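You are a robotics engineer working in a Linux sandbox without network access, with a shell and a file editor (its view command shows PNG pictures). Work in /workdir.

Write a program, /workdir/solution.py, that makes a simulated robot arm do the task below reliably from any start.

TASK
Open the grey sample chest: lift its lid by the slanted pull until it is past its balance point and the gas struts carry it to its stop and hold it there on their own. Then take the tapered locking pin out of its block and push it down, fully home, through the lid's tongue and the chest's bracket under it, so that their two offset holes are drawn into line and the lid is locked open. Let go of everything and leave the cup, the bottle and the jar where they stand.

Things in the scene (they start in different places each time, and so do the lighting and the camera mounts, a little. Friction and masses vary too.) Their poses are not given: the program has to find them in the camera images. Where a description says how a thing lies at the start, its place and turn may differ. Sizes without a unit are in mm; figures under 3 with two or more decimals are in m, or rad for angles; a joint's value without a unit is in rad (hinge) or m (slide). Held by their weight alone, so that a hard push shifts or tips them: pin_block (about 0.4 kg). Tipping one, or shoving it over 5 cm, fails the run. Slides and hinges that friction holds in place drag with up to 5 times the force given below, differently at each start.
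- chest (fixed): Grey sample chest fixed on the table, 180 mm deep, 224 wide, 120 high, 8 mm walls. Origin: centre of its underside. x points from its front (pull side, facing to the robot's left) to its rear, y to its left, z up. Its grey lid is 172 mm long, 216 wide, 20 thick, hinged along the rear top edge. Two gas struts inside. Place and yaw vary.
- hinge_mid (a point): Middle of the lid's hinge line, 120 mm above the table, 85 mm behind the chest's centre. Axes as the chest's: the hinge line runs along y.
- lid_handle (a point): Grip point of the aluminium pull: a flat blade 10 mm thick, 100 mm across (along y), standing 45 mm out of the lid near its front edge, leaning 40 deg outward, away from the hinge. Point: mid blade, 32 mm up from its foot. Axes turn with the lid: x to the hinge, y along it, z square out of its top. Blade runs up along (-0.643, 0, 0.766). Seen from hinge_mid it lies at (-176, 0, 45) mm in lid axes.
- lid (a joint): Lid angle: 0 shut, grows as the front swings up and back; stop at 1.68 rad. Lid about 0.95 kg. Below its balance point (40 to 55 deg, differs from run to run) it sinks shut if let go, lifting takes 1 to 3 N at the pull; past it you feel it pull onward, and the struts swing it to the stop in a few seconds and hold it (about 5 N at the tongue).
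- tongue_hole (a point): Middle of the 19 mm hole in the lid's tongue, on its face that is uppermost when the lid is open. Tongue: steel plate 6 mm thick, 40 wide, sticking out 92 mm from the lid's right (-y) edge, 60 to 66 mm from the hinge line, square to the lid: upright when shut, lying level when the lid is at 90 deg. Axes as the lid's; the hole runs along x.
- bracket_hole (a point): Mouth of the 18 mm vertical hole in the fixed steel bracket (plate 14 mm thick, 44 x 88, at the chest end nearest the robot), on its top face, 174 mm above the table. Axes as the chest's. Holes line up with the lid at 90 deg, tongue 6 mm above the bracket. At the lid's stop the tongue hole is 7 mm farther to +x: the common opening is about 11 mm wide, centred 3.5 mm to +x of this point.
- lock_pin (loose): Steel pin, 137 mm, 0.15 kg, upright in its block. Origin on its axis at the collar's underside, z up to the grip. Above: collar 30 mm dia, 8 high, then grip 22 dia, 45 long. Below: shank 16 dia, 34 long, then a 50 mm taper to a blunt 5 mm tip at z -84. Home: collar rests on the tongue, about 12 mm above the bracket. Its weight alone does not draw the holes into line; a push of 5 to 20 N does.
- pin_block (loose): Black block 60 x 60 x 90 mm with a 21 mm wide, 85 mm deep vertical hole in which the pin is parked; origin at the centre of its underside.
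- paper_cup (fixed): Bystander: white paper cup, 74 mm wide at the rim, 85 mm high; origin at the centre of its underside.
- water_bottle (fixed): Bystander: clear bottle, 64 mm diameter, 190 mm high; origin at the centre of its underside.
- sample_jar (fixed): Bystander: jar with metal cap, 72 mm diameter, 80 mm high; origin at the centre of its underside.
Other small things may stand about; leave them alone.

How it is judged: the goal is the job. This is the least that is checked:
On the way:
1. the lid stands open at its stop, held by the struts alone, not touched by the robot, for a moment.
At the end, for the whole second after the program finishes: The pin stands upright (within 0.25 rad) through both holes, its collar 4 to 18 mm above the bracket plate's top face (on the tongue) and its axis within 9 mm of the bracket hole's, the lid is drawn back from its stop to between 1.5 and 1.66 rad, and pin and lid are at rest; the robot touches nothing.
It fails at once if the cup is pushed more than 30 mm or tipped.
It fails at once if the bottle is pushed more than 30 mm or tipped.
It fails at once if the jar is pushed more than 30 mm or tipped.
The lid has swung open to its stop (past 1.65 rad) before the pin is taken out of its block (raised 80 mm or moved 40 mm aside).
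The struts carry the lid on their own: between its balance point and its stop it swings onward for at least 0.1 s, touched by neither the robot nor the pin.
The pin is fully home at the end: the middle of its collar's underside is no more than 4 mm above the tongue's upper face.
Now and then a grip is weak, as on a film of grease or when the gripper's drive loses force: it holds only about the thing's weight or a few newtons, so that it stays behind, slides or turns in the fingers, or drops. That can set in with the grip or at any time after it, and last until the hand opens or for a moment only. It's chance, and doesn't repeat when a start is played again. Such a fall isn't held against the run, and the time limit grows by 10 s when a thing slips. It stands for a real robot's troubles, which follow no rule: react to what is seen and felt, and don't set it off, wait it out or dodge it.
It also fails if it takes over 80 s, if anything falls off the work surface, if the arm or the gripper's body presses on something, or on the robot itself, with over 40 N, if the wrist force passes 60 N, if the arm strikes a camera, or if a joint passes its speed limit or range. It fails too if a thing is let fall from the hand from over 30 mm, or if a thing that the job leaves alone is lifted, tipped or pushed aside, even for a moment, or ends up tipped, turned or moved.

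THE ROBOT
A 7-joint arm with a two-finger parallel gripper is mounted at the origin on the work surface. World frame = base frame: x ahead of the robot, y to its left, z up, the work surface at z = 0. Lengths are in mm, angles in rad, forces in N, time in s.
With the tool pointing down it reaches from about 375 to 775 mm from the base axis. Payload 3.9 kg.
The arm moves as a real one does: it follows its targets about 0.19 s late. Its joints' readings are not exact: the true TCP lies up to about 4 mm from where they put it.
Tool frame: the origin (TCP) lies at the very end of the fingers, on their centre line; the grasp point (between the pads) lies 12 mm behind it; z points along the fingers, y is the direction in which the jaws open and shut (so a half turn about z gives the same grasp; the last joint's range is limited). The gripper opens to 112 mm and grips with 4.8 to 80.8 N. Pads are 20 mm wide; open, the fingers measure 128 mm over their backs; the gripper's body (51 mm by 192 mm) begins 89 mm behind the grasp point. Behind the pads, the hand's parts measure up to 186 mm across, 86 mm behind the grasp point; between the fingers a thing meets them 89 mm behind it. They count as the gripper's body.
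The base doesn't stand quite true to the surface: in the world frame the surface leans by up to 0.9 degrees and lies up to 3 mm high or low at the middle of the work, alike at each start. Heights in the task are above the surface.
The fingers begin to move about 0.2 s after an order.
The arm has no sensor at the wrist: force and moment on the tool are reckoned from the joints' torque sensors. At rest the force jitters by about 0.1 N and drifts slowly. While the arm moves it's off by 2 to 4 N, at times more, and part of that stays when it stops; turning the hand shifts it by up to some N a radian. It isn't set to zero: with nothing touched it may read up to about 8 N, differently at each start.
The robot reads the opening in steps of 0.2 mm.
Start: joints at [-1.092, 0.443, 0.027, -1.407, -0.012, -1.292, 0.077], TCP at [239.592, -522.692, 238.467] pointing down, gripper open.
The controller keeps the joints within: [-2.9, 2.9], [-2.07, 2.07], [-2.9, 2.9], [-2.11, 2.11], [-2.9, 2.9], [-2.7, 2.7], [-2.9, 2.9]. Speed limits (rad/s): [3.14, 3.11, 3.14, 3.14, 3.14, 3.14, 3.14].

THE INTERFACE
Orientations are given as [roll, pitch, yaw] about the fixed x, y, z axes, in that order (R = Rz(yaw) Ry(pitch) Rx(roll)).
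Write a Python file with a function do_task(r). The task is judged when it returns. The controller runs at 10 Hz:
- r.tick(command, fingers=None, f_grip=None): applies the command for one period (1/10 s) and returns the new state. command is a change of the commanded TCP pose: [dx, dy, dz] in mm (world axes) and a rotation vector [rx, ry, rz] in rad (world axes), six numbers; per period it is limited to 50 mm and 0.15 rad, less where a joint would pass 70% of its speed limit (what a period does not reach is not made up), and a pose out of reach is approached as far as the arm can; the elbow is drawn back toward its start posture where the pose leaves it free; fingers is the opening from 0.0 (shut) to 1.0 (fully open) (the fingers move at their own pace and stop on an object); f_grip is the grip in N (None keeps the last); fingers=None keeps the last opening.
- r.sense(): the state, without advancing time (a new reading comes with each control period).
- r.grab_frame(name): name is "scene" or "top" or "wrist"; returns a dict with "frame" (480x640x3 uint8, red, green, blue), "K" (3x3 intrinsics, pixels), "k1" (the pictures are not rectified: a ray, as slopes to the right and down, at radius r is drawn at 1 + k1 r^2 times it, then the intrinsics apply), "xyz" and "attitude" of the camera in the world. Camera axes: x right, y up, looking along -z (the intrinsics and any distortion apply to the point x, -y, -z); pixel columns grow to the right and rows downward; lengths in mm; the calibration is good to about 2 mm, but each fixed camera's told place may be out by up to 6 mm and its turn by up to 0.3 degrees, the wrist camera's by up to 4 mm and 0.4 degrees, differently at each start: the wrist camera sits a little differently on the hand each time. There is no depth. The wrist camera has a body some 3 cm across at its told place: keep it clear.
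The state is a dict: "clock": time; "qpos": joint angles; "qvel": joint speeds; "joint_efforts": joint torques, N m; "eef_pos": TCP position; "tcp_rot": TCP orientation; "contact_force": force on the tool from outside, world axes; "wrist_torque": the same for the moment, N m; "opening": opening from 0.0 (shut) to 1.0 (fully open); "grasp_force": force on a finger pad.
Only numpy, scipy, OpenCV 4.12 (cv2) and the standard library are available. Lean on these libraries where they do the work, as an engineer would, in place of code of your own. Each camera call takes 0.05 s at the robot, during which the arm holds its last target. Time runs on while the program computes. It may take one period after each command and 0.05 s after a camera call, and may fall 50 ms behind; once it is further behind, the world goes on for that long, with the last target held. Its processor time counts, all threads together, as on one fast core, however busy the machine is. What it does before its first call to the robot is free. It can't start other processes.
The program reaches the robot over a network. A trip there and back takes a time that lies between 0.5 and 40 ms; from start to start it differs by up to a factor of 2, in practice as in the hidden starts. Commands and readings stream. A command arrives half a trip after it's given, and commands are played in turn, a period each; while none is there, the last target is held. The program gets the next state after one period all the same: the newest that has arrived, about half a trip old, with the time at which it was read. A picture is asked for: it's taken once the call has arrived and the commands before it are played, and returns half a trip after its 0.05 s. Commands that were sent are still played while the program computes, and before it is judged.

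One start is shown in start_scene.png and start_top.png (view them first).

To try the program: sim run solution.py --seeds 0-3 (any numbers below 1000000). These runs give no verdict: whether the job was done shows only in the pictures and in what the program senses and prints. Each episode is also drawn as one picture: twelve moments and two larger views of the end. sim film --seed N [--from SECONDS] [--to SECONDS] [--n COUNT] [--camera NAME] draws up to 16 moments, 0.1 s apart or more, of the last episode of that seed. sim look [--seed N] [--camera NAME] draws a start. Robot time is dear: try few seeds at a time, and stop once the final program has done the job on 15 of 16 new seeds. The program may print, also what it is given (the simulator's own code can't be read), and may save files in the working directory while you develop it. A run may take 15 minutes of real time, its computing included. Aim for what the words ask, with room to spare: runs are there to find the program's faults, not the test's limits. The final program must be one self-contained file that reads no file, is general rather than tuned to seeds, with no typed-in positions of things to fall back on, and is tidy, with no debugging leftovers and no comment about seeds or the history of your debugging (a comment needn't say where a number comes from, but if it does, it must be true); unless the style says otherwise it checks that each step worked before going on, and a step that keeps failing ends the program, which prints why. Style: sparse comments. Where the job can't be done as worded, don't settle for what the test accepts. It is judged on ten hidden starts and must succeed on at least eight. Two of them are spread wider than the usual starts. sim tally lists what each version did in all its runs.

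View /workdir/start_scene.png

View /workdir/start_top.png

```bash
cd /workdir; ls -la; sim --help; sim run --help; sim look --help; sim film --help; nproc; python3 -V
```

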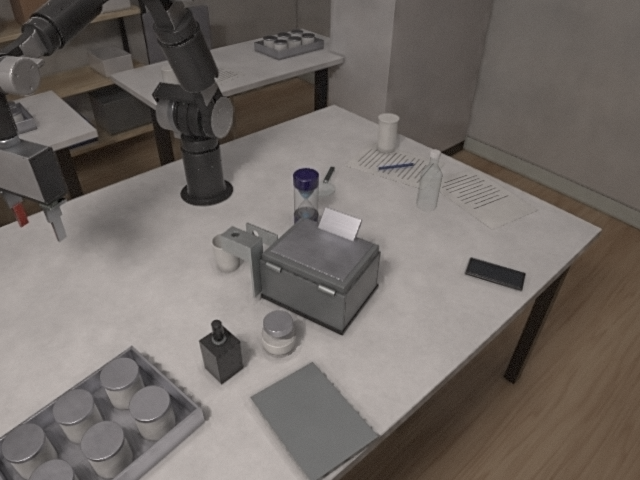

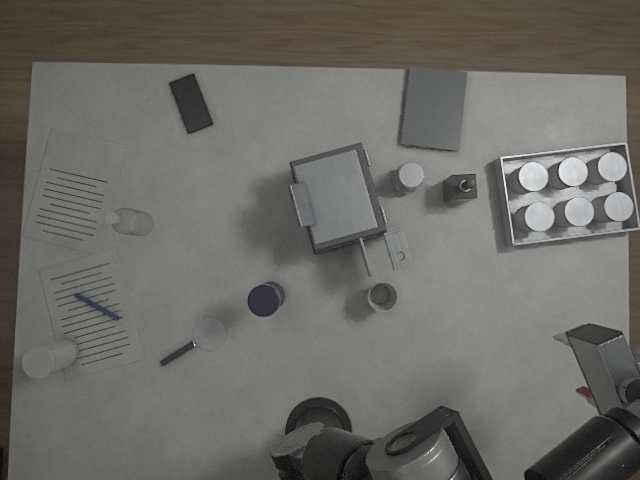

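```text
total 760
drwxr-xr-x  3 agent agent   4096 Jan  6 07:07 .
drwxr-xr-x 23 root  root    4096 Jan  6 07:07 ..
drwxr-xr-x  2 agent agent   4096 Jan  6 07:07 pics
-rw-r--r--  1 agent agent 390025 Jan  1  1970 start_scene.png
-rw-r--r--  1 agent agent 368641 Jan  1  1970 start_top.png
usage: sim [-h] {run,look,film,tally} ...

positional arguments:
  {run,look,film,tally}

options:
  -h, --help            show this help message and exit
usage: sim run [-h] [--seeds SEEDS] [--film] program

positional arguments:
  program

options:
  -h, --help     show this help message and exit
  --seeds SEEDS
  --film
usage: sim look [-h] [--seed SEED] [--camera CAMERA]

options:
  -h, --help       show this help message and exit
  --seed SEED
  --camera CAMERA
usage: sim film [-h] [--seed SEED] [--from START] [--to STOP] [--n N]
                [--camera CAMERA]

options:
  -h, --help       show this help message and exit
  --seed SEED
  --from START
  --to STOP
  --n N
  --camera CAMERA
4
Python 3.13.15
```

```bash
cd /workdir; for s in 0 1 2 3; do sim look --seed $s; done; sim look --seed 0 --camera wrist; ls -la pics; python3 -c "import matplotlib" ; pip list 2>/dev/null
```

```text
picture: /workdir/pics/look_1.png
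picture: /workdir/pics/look_2.png
picture: /workdir/pics/look_3.png
picture: /workdir/pics/look_4.png
picture: /workdir/pics/look_5.png
total 1928
drwxr-xr-x 2 agent agent   4096 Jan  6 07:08 .
drwxr-xr-x 3 agent agent   4096 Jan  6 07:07 ..
-rw-r--r-- 1 agent agent 385331 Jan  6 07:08 look_1.png
-rw-r--r-- 1 agent agent 394262 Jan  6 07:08 look_2.png
-rw-r--r-- 1 agent agent 400644 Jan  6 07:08 look_3.png
-rw-r--r-- 1 agent agent 390590 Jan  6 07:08 look_4.png
-rw-r--r-- 1 agent agent 382131 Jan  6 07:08 look_5.png
Traceback (most recent call last):
  File "<string>", line 1, in <module>
    import matplotlib
ModuleNotFoundError: No module named 'matplotlib'
```

```bash
cd /workdir; for s in 0 1 2 3 4 5 6 7; do sim look --seed $s --camera top; done; python3 -c "
import cv2,numpy as np
I=lambda i:cv2.imread(f'pics/look_{i}.png')
cv2.imwrite('a.png',np.vstack([np.hstack([I(1),I(2),I(3)]),np.hstack([I(4),I(5),I(6)])]))
cv2.imwrite('b.png',np.vstack([np.hstack([I(7),I(8),I(9)]),np.hstack([I(10),I(11),I(12)])]))
"
```

View /workdir/a.png

View /workdir/b.png

```text
picture: /workdir/pics/look_6.png
picture: /workdir/pics/look_7.png
picture: /workdir/pics/look_8.png
picture: /workdir/pics/look_9.png
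picture: /workdir/pics/look_10.png
picture: /workdir/pics/look_11.png
picture: /workdir/pics/look_12.png
picture: /workdir/pics/look_13.png
```

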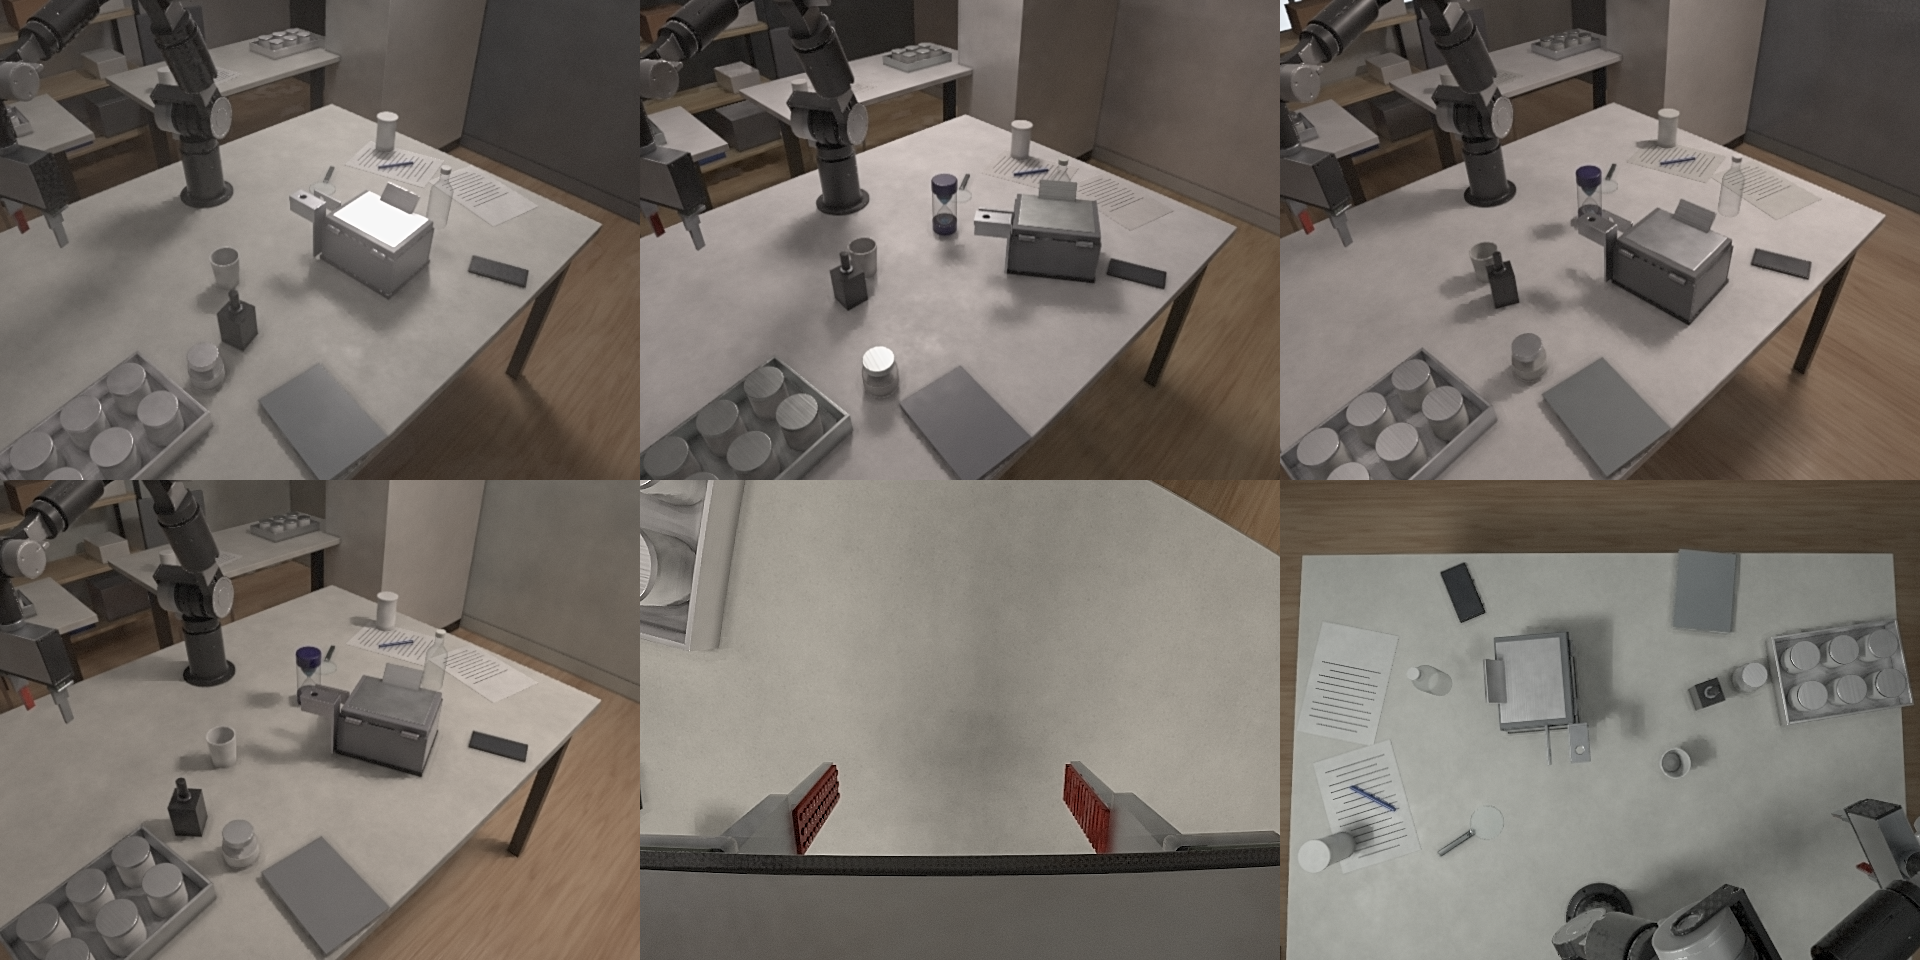

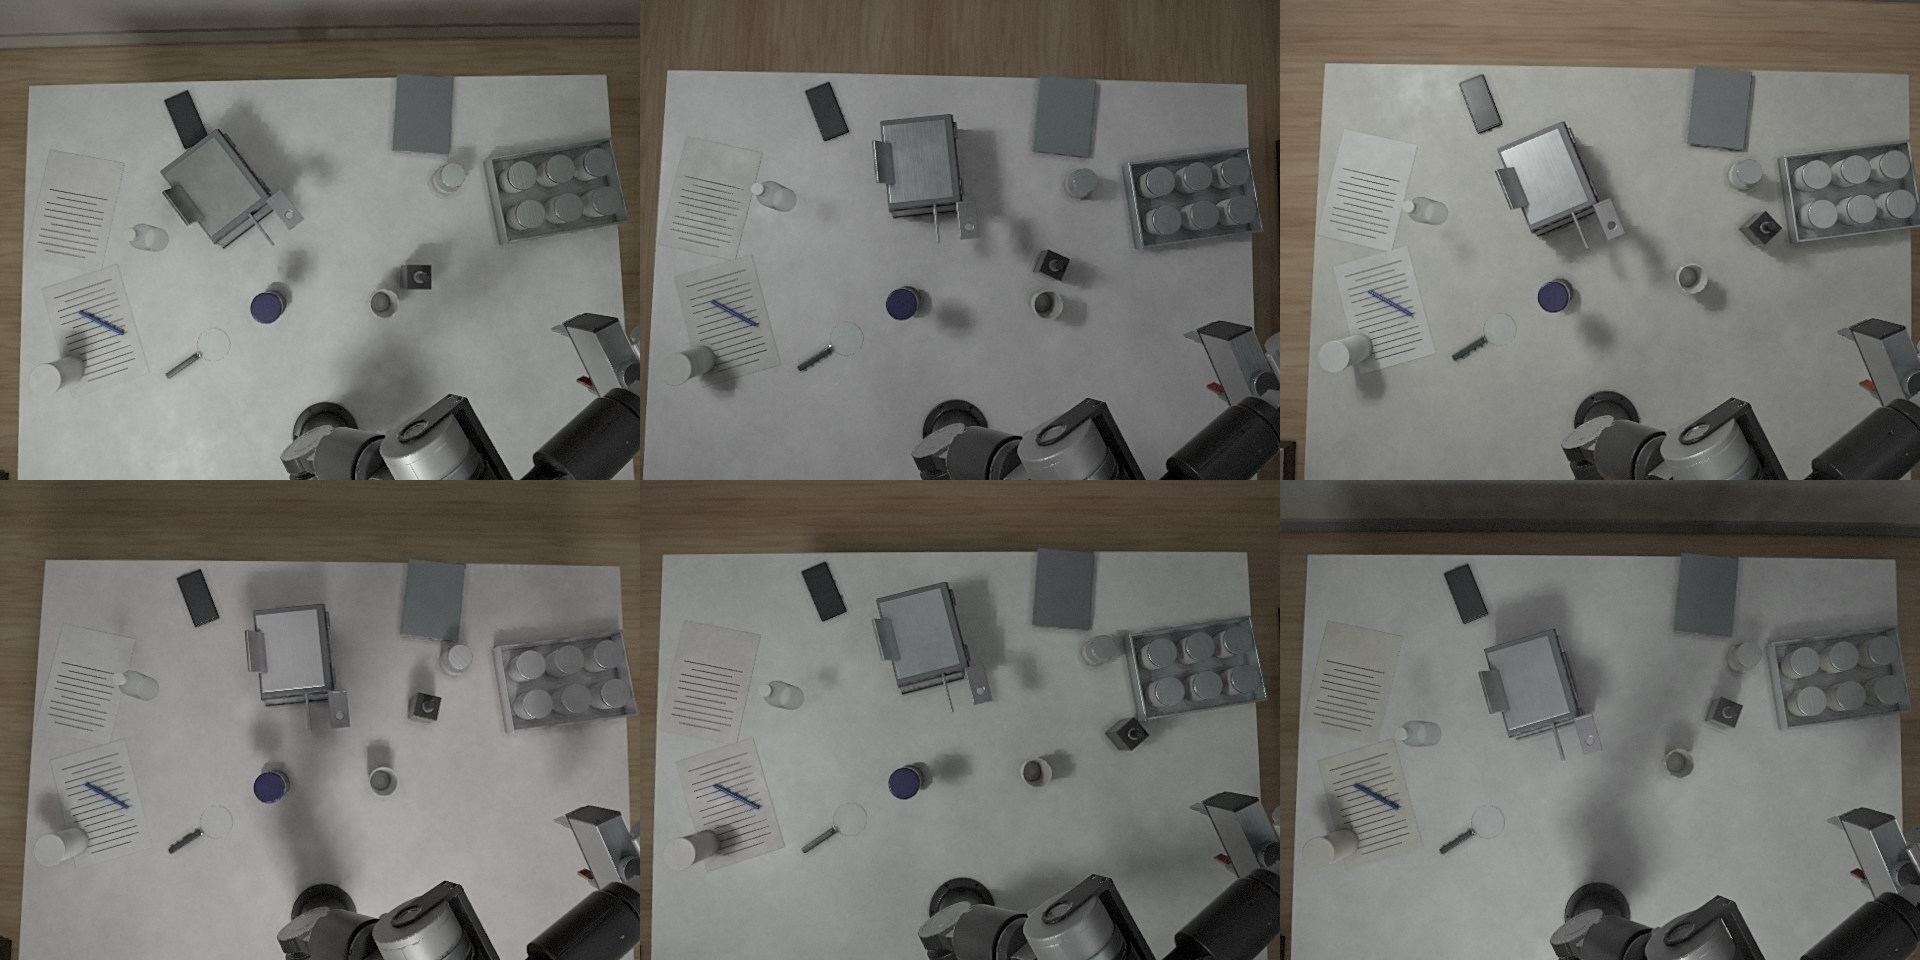

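```bash
cd /workdir; mkdir -p data; cat > p0.py <<'E'
import numpy as np, pickle, time, os, glob
from scipy.spatial.transform import Rotation as Ro
def do_task(r):
    s=r.sense(); print(s)
    out=[]
    def snap(n):
        f=r.grab_frame(n); f['name']=n; f['state']=r.sense(); out.append(f); return f
    for n in ['scene','top','wrist']:
        f=snap(n); print(n,{k:v for k,v in f.items() if k not in('frame','state')})
    pickle.dump(out,open('data/p0_%02d.pkl'%len(glob.glob('data/p0_*')),'wb'))
E
sim run p0.py --seeds 0; ls data pics
```

```text
seed 0: ran (1.5 s)
  peaks (forces smoothed over 0.04 s; joint_speed as a share of its limit): {'wrist_N': 0.02, 'joint_speed': 0.0}
  printed:
    {'clock': 0.0, 'qpos': array([-1.09213249,  0.44351459,  0.02751138, -1.40801986, -0.01210516,
           -1.29164611,  0.07703571]), 'qvel': array([-0.00319229, -0.00134014, -0.00298539, -0.00031228,  0.00163625,
            0.00541515,  0.00034911]), 'joint_efforts': array([ -1.02565427, -42.5038887 ,  -2.60801703,  14.09449975,
            -1.38118264,   0.15748492,   0.07804459]), 'eef_pos': array([ 239.48497027, -522.33998726,  237.83770948]), 'tcp_rot': array([-3.14152996e+00,  1.43022057e-03, -1.14096512e+00]), 'contact_force': array([ 1.84273916,  1.50369579, -2.38868166]), 'wrist_torque': array([ 0.23781863, -0.20256468,  0.05522396]), 'grasp_force': 0.0, 'opening': 1.0000089206066012}
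    scene {'K': array([[486.503272  ,   0.        , 315.45966753],
           [  0.        , 486.503272  , 238.03148658],
           [  0.        ,   0.        ,   1.        ]]), 'k1': -0.093628682720751, 'xyz': array([1213.51007849, -630.78636668,  855.85950464]), 'attitude': array([0.90961728, 0.00844053, 0.82611588]), 'name': 'scene'}
    top {'K': array([[484.3256955 ,   0.        , 322.20802477],
           [  0.        , 484.3256955 , 229.22900325],
           [  0.        ,   0.        ,   1.        ]]), 'k1': -0.023987184742295872, 'xyz': array([ 449.31866388,    3.04565474, 1259.81918449]), 'attitude': array([ 0.0654352 , -0.00855311, -1.57810015]), 'name': 'top'}
    wrist {'K': array([[406.38396457,   0.        , 314.81216716],
           [  0.        , 406.38396457, 243.74554483],
           [  0.        ,   0.        ,   1.        ]]), 'k1': -0.0776346274026504, 'xyz': array([ 267.65107062, -590.52389409,  429.93955662]), 'attitude': array([-2.43080845e-01, -6.04296387e-04, -2.71078763e+00]), 'name': 'wrist'}
1 run
data:
p0_00.pkl

pics:
look_1.png
look_10.png
look_11.png
look_12.png
look_13.png
look_2.png
look_3.png
look_4.png
look_5.png
look_6.png
look_7.png
look_8.png
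look_9.png
```

```bash
cd /workdir; cat > lib.py <<'E'
import numpy as np, cv2, pickle
from scipy.spatial.transform import Rotation as Ro
def camR(f): return Ro.from_euler('xyz',f['attitude']).as_matrix()@np.diag([1,-1,-1.])
def proj(f,P):
    c=(np.asarray(P,float)-f['xyz'])@camR(f); u=c[...,:2]/c[...,2:]
    u=u*(1+f['k1']*(u**2).sum(-1,keepdims=True)); K=f['K']
    return u*[K[0,0],K[1,1]]+K[:2,2]
def ray(f,px):
    u=cv2.undistortPoints(np.array(px,float).reshape(-1,1,2),f['K'],np.array([f['k1'],0,0,0])).reshape(-1,2)
    return np.c_[u,np.ones(len(u))]@camR(f).T
def onz(f,px,z):
    d=ray(f,px); return f['xyz']+d*((z-f['xyz'][2])/d[:,2])[:,None]
def bgr(f): return f['frame'][...,::-1].copy()
E
python3 -c "
from lib import *
o=pickle.load(open('data/p0_00.pkl','rb'))
t=o[1]
print(onz(t,[[215,157],[288,151],[295,240],[222,246]],140), onz(t,[[300,270]],174), onz(t,[[430,212]],120))
cv2.imwrite('a.png',np.hstack([cv2.resize(bgr(t)[120:320,170:470],None,fx=3,fy=3,interpolation=cv2.INTER_CUBIC),cv2.resize(bgr(o[0])[160:360,190:490],None,fx=3,fy=3,interpolation=cv2.INTER_CUBIC)]))
"
```

View /workdir/a.png

```text
[[693.66612539 242.52229266 140.        ]
 [706.79288973  71.71668973 140.        ]
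 [498.08934883  56.04394156 140.        ]
 [485.36341184 224.7260129  140.        ]] [[429.45907229  43.52120232 174.        ]] [[ 563.16036012 -263.17988893  120.        ]]
```

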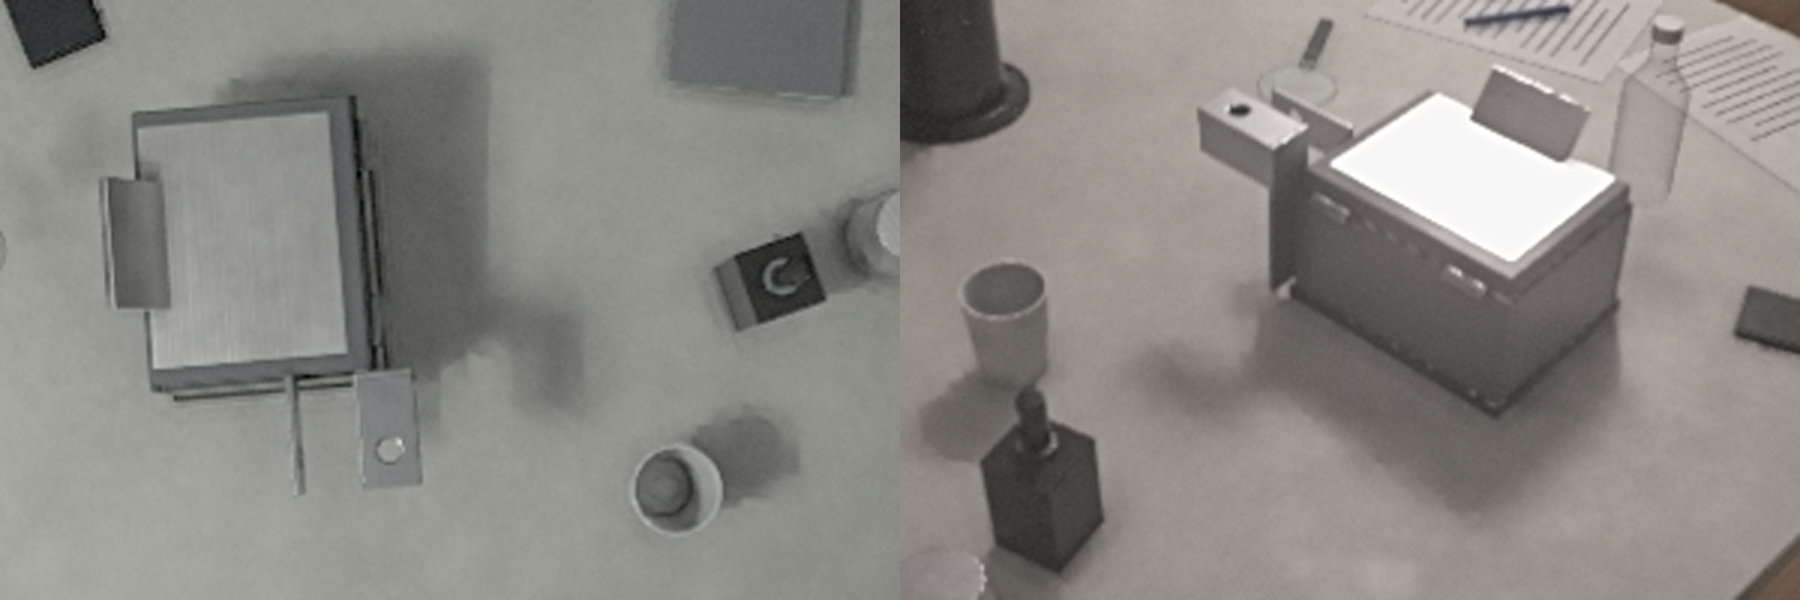

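```bash
cd /workdir; cat > p1.py <<'E'
import numpy as np, pickle, time, os, glob
from scipy.spatial.transform import Rotation as Ro
def do_task(r):
    s=r.sense()
    out=[];log=[]
    C=dict(p=s['eef_pos'].copy(),R=Ro.from_euler('xyz',s['tcp_rot']))
    def snap(n):
        f=r.grab_frame(n); f['name']=n; f['state']=r.sense(); out.append(f); return f
    def move(p,yaw,tilt=0,v=300):
        p=np.array(p,float);R=Ro.from_euler('xyz',[np.pi+tilt,0,yaw])
        dp=p-C['p'];dr=(R*C['R'].inv()).as_rotvec()
        n=int(max(np.linalg.norm(dp)/v,np.linalg.norm(dr)/.8)*15)+3
        u=np.linspace(0,1,n+1);u=u*u*(3-2*u)
        for d in np.diff(u):
            s=r.tick(np.r_[dp*d,dr*d]);log.append(s)
        C['p']=p;C['R']=R
        for i in range(7):
            s=r.tick(np.zeros(6));log.append(s)
            print(np.round(s['eef_pos']-p,1),end='')
        print('\n',s['clock'],s['qpos'].round(2),s['contact_force'].round(1))
    snap('top');snap('scene')
    move([540,-263,260],0);snap('wrist')
    move([560,-263,170],0);snap('wrist')
    move([560,-263,300],0)
    move([530,130,330],0.07);snap('wrist')
    move([430,44,300],0.07);snap('wrist')
    move([430,44,230],0.07);snap('wrist')
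    move([430,44,300],1.64);snap('wrist')
    move([430,44,300],-1.5);snap('wrist')
    move([560,250,260],0.07,-.35);snap('wrist');snap('scene')
    r.tick(np.zeros(6),fingers=0.2)
    for i in range(12): s=r.tick(np.zeros(6)); print(round(s['opening']*112,1),end=' ')
    snap('wrist')
    pickle.dump((out,log),open('data/p1.pkl','wb'))
E
sim run p1.py --seeds 0; python3 -c "
from lib import *
o,l=pickle.load(open('data/p1.pkl','rb'))
I=[bgr(f) for f in o[2:] ]
I=I[:7]+I[8:]
cv2.imwrite('a.png',np.vstack([np.hstack(I[i:i+3]) for i in (0,3,6)]))
"
```

View /workdir/a.png

```text
seed 0: ran (30.0 s)
  peaks (forces smoothed over 0.04 s; joint_speed as a share of its limit): {'wrist_N': 1.12, 'joint_speed': 0.24}
  printed:
    [-2.2 -1.9  0.2][0.6 0.7 0.5][ 0.3 -0.6  0.8][-0.  -1.2  0.8][-0.  -0.9  0.8][ 0.  -0.7  0.7][ 0.  -0.6  0.7]
     3.225 [-0.54  0.45  0.24 -1.33 -0.11 -1.37 -0.31] [-4.1 -1.2 -3.7]
    [-1.6  0.   9.4][-0.7 -0.3  3.5][-0.1 -0.6  1.9][ 0.1 -0.5  1.5][-0.2 -0.4  1. ][-0.5 -0.2  0.5][-1.   0.1 -0. ]
     4.6917 [-0.47  0.56  0.15 -1.4  -0.09 -1.19 -0.31] [-5.2 -0.5 -3.4]
    [ -0.4  -3.3 -11.1][-0.3 -2.3 -4.8][-0.3 -1.7 -1.9][ 0.1 -0.5 -0.8][ 0.7  0.6 -0.2][1.3 1.6 0.1][1.1 1.2 0.4]
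     6.3583 [-0.46  0.5   0.14 -1.16 -0.07 -1.49 -0.33] [-4.1 -0.2 -4.3]
    [-0.1 -4.9  2.2][-0.2 -0.3  1.3][-0.1  1.1  0.9][ 0.2 -0.2  0.8][ 0.5 -1.2  0.8][ 0.5 -1.3  0.8][ 0.3 -0.9  0.7]
     9.2583 [ 0.2   0.32  0.16 -1.34 -0.05 -1.48  0.29] [-6.5 -1.8 -2.5]
    [6.7 8.1 2. ][2.6 3.7 1. ][1.1 1.7 0.6][0.6 0.4 0.4][ 0.4 -0.8  0.4][ 0.4 -2.   0.4][ 0.3 -2.5  0.5]
     10.925 [ 0.19  0.12 -0.   -1.68  0.   -1.34  0.12] [-5.7  0.1 -2. ]
    [ 0.1 -0.3 12. ][ 0.  -0.4  5.5][ 0.2 -0.3  2.8][ 0.3 -0.3  1.7][ 0.2 -0.3  1.2][ 0.2 -0.3  0.9][ 0.  -0.4  0.7]
     12.2917 [ 0.23  0.17 -0.04 -1.81  0.01 -1.16  0.11] [-4.3 -0.8 -3.9]
    [-0.1  1.1 -1.4][ 0.1  1.  -0.4][0.3 0.4 0.1][ 0.3 -1.2  0.4][ 0.3 -1.5  0.7][ 0.2 -1.1  0.9][ 0.2 -0.8  1.1]
     16.2583 [ 0.19  0.11 -0.   -1.68  0.   -1.34 -1.45] [-3.1 -7.9 -3.4]
    [0.9 0.6 0.4][1.1 0.7 0.3][1.2 0.8 0.1][ 0.7  0.4 -0.4][ 0.4  0.1 -0. ][ 0.3 -0.1  0.3][ 0.1 -0.2  0.5]
     23.125 [ 0.33  0.14 -0.15 -1.66  0.02 -1.34  1.67] [ 3.5  1.1 -2.7]
    [-1.4  0.9  0.3][-0.3  0.1  0.6][ 0.6 -1.1  1.2][ 0.6 -1.4  1.4][ 0.1 -1.2  1.2][-0.3 -1.3  1.1][-0.6 -1.3  1. ]
     27.1917 [ 0.57  0.62  0.13 -1.14 -0.36 -1.6   0.65] [-5.4 -2.3 -4.9]
    112.0 106.1 94.5 81.9 69.6 57.1 44.5 32.2 23.7 22.5 22.5 22.5 
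seed 0 drawn, picture: /workdir/pics/film_2_0.png
1 run
```

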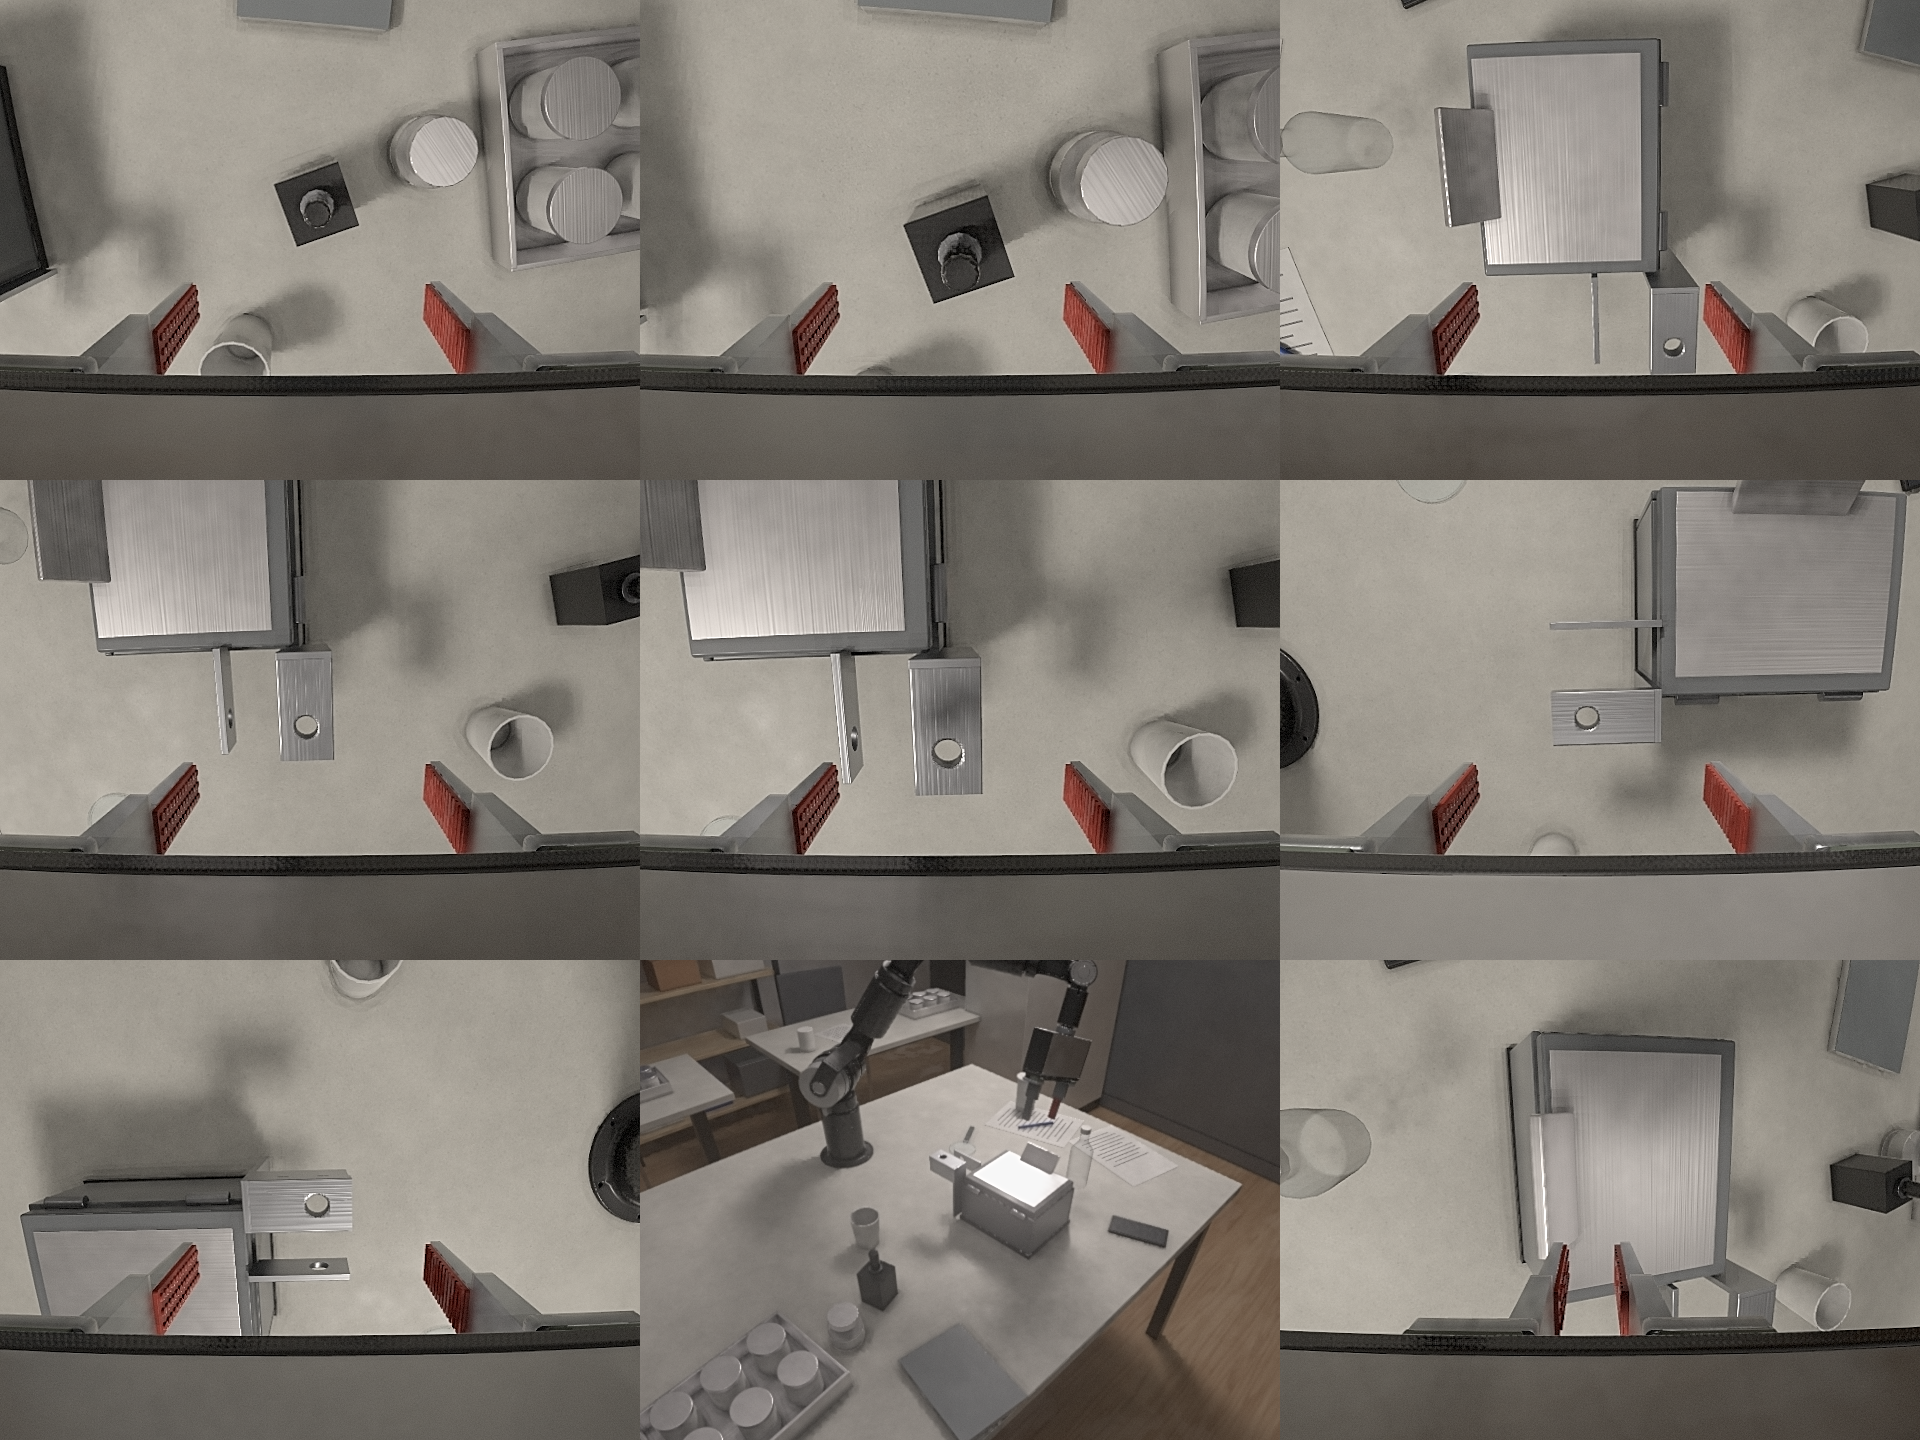

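```bash
cd /workdir; cat > m1.py <<'E'
from lib import *
o,l=pickle.load(open('data/p1.pkl','rb'))
W=[f for f in o if f['name']=='wrist']
f=W[2]
c=onz(f,[[187,45],[378,39],[378,271],[206,274]],140);print(c,np.linalg.norm(c-np.roll(c,1,0),axis=1))
ctr=c.mean(0); ex=(c[1]+c[2]-c[0]-c[3]);yaw=np.arctan2(ex[1],ex[0]);print(ctr,yaw)
R=Ro.from_euler('z',yaw).as_matrix(); org=ctr+R@[1,0,0];org[2]=0
def rect(f,z,x0,x1,y0,y1,s):
    X,Y=np.meshgrid(np.arange(x0,x1,1/s),np.arange(y1,y0,-1/s))
    P=np.stack([X,Y,0*X+z],-1)@R.T+org
    u=proj(f,P).astype('f4'); im=cv2.remap(bgr(f),u[...,0],u[...,1],cv2.INTER_CUBIC)
    for x in range(x0,x1,10):
        cv2.line(im,(int((x-x0)*s),0),(int((x-x0)*s),8),(0,0,255)); 
        if x%20==0: cv2.putText(im,str(x),(int((x-x0)*s)-8,20),0,.35,(0,0,255))
    for y in range(y0,y1,10):
        cv2.line(im,(0,int((y1-y)*s)),(8,int((y1-y)*s)),(0,0,255))
        if y%20==0:cv2.putText(im,str(y),(10,int((y1-y)*s)+4),0,.35,(0,0,255))
    return im
cv2.imwrite('a.png',np.hstack([rect(W[2],140,-130,130,-220,130,3),rect(W[5],140,-130,130,-220,130,3)]))
cv2.imwrite('b.png',np.hstack([rect(W[i],174,0,140,-220,-80,3) for i in (3,4,5,6)]))
for i in (3,4,5,6): pass
E
python3 m1.py
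```

View /workdir/a.png

View /workdir/b.png

```text
[[683.41777653 250.28274233 140.        ]
 [699.3479695   81.73542349 140.        ]
 [486.69410333  60.01179005 140.        ]
 [471.63939168 230.02187059 140.        ]] [212.74535768 169.29846348 213.76057412 170.67534042]
[585.27481026 155.51295662 140.        ] -1.479530186410933
```

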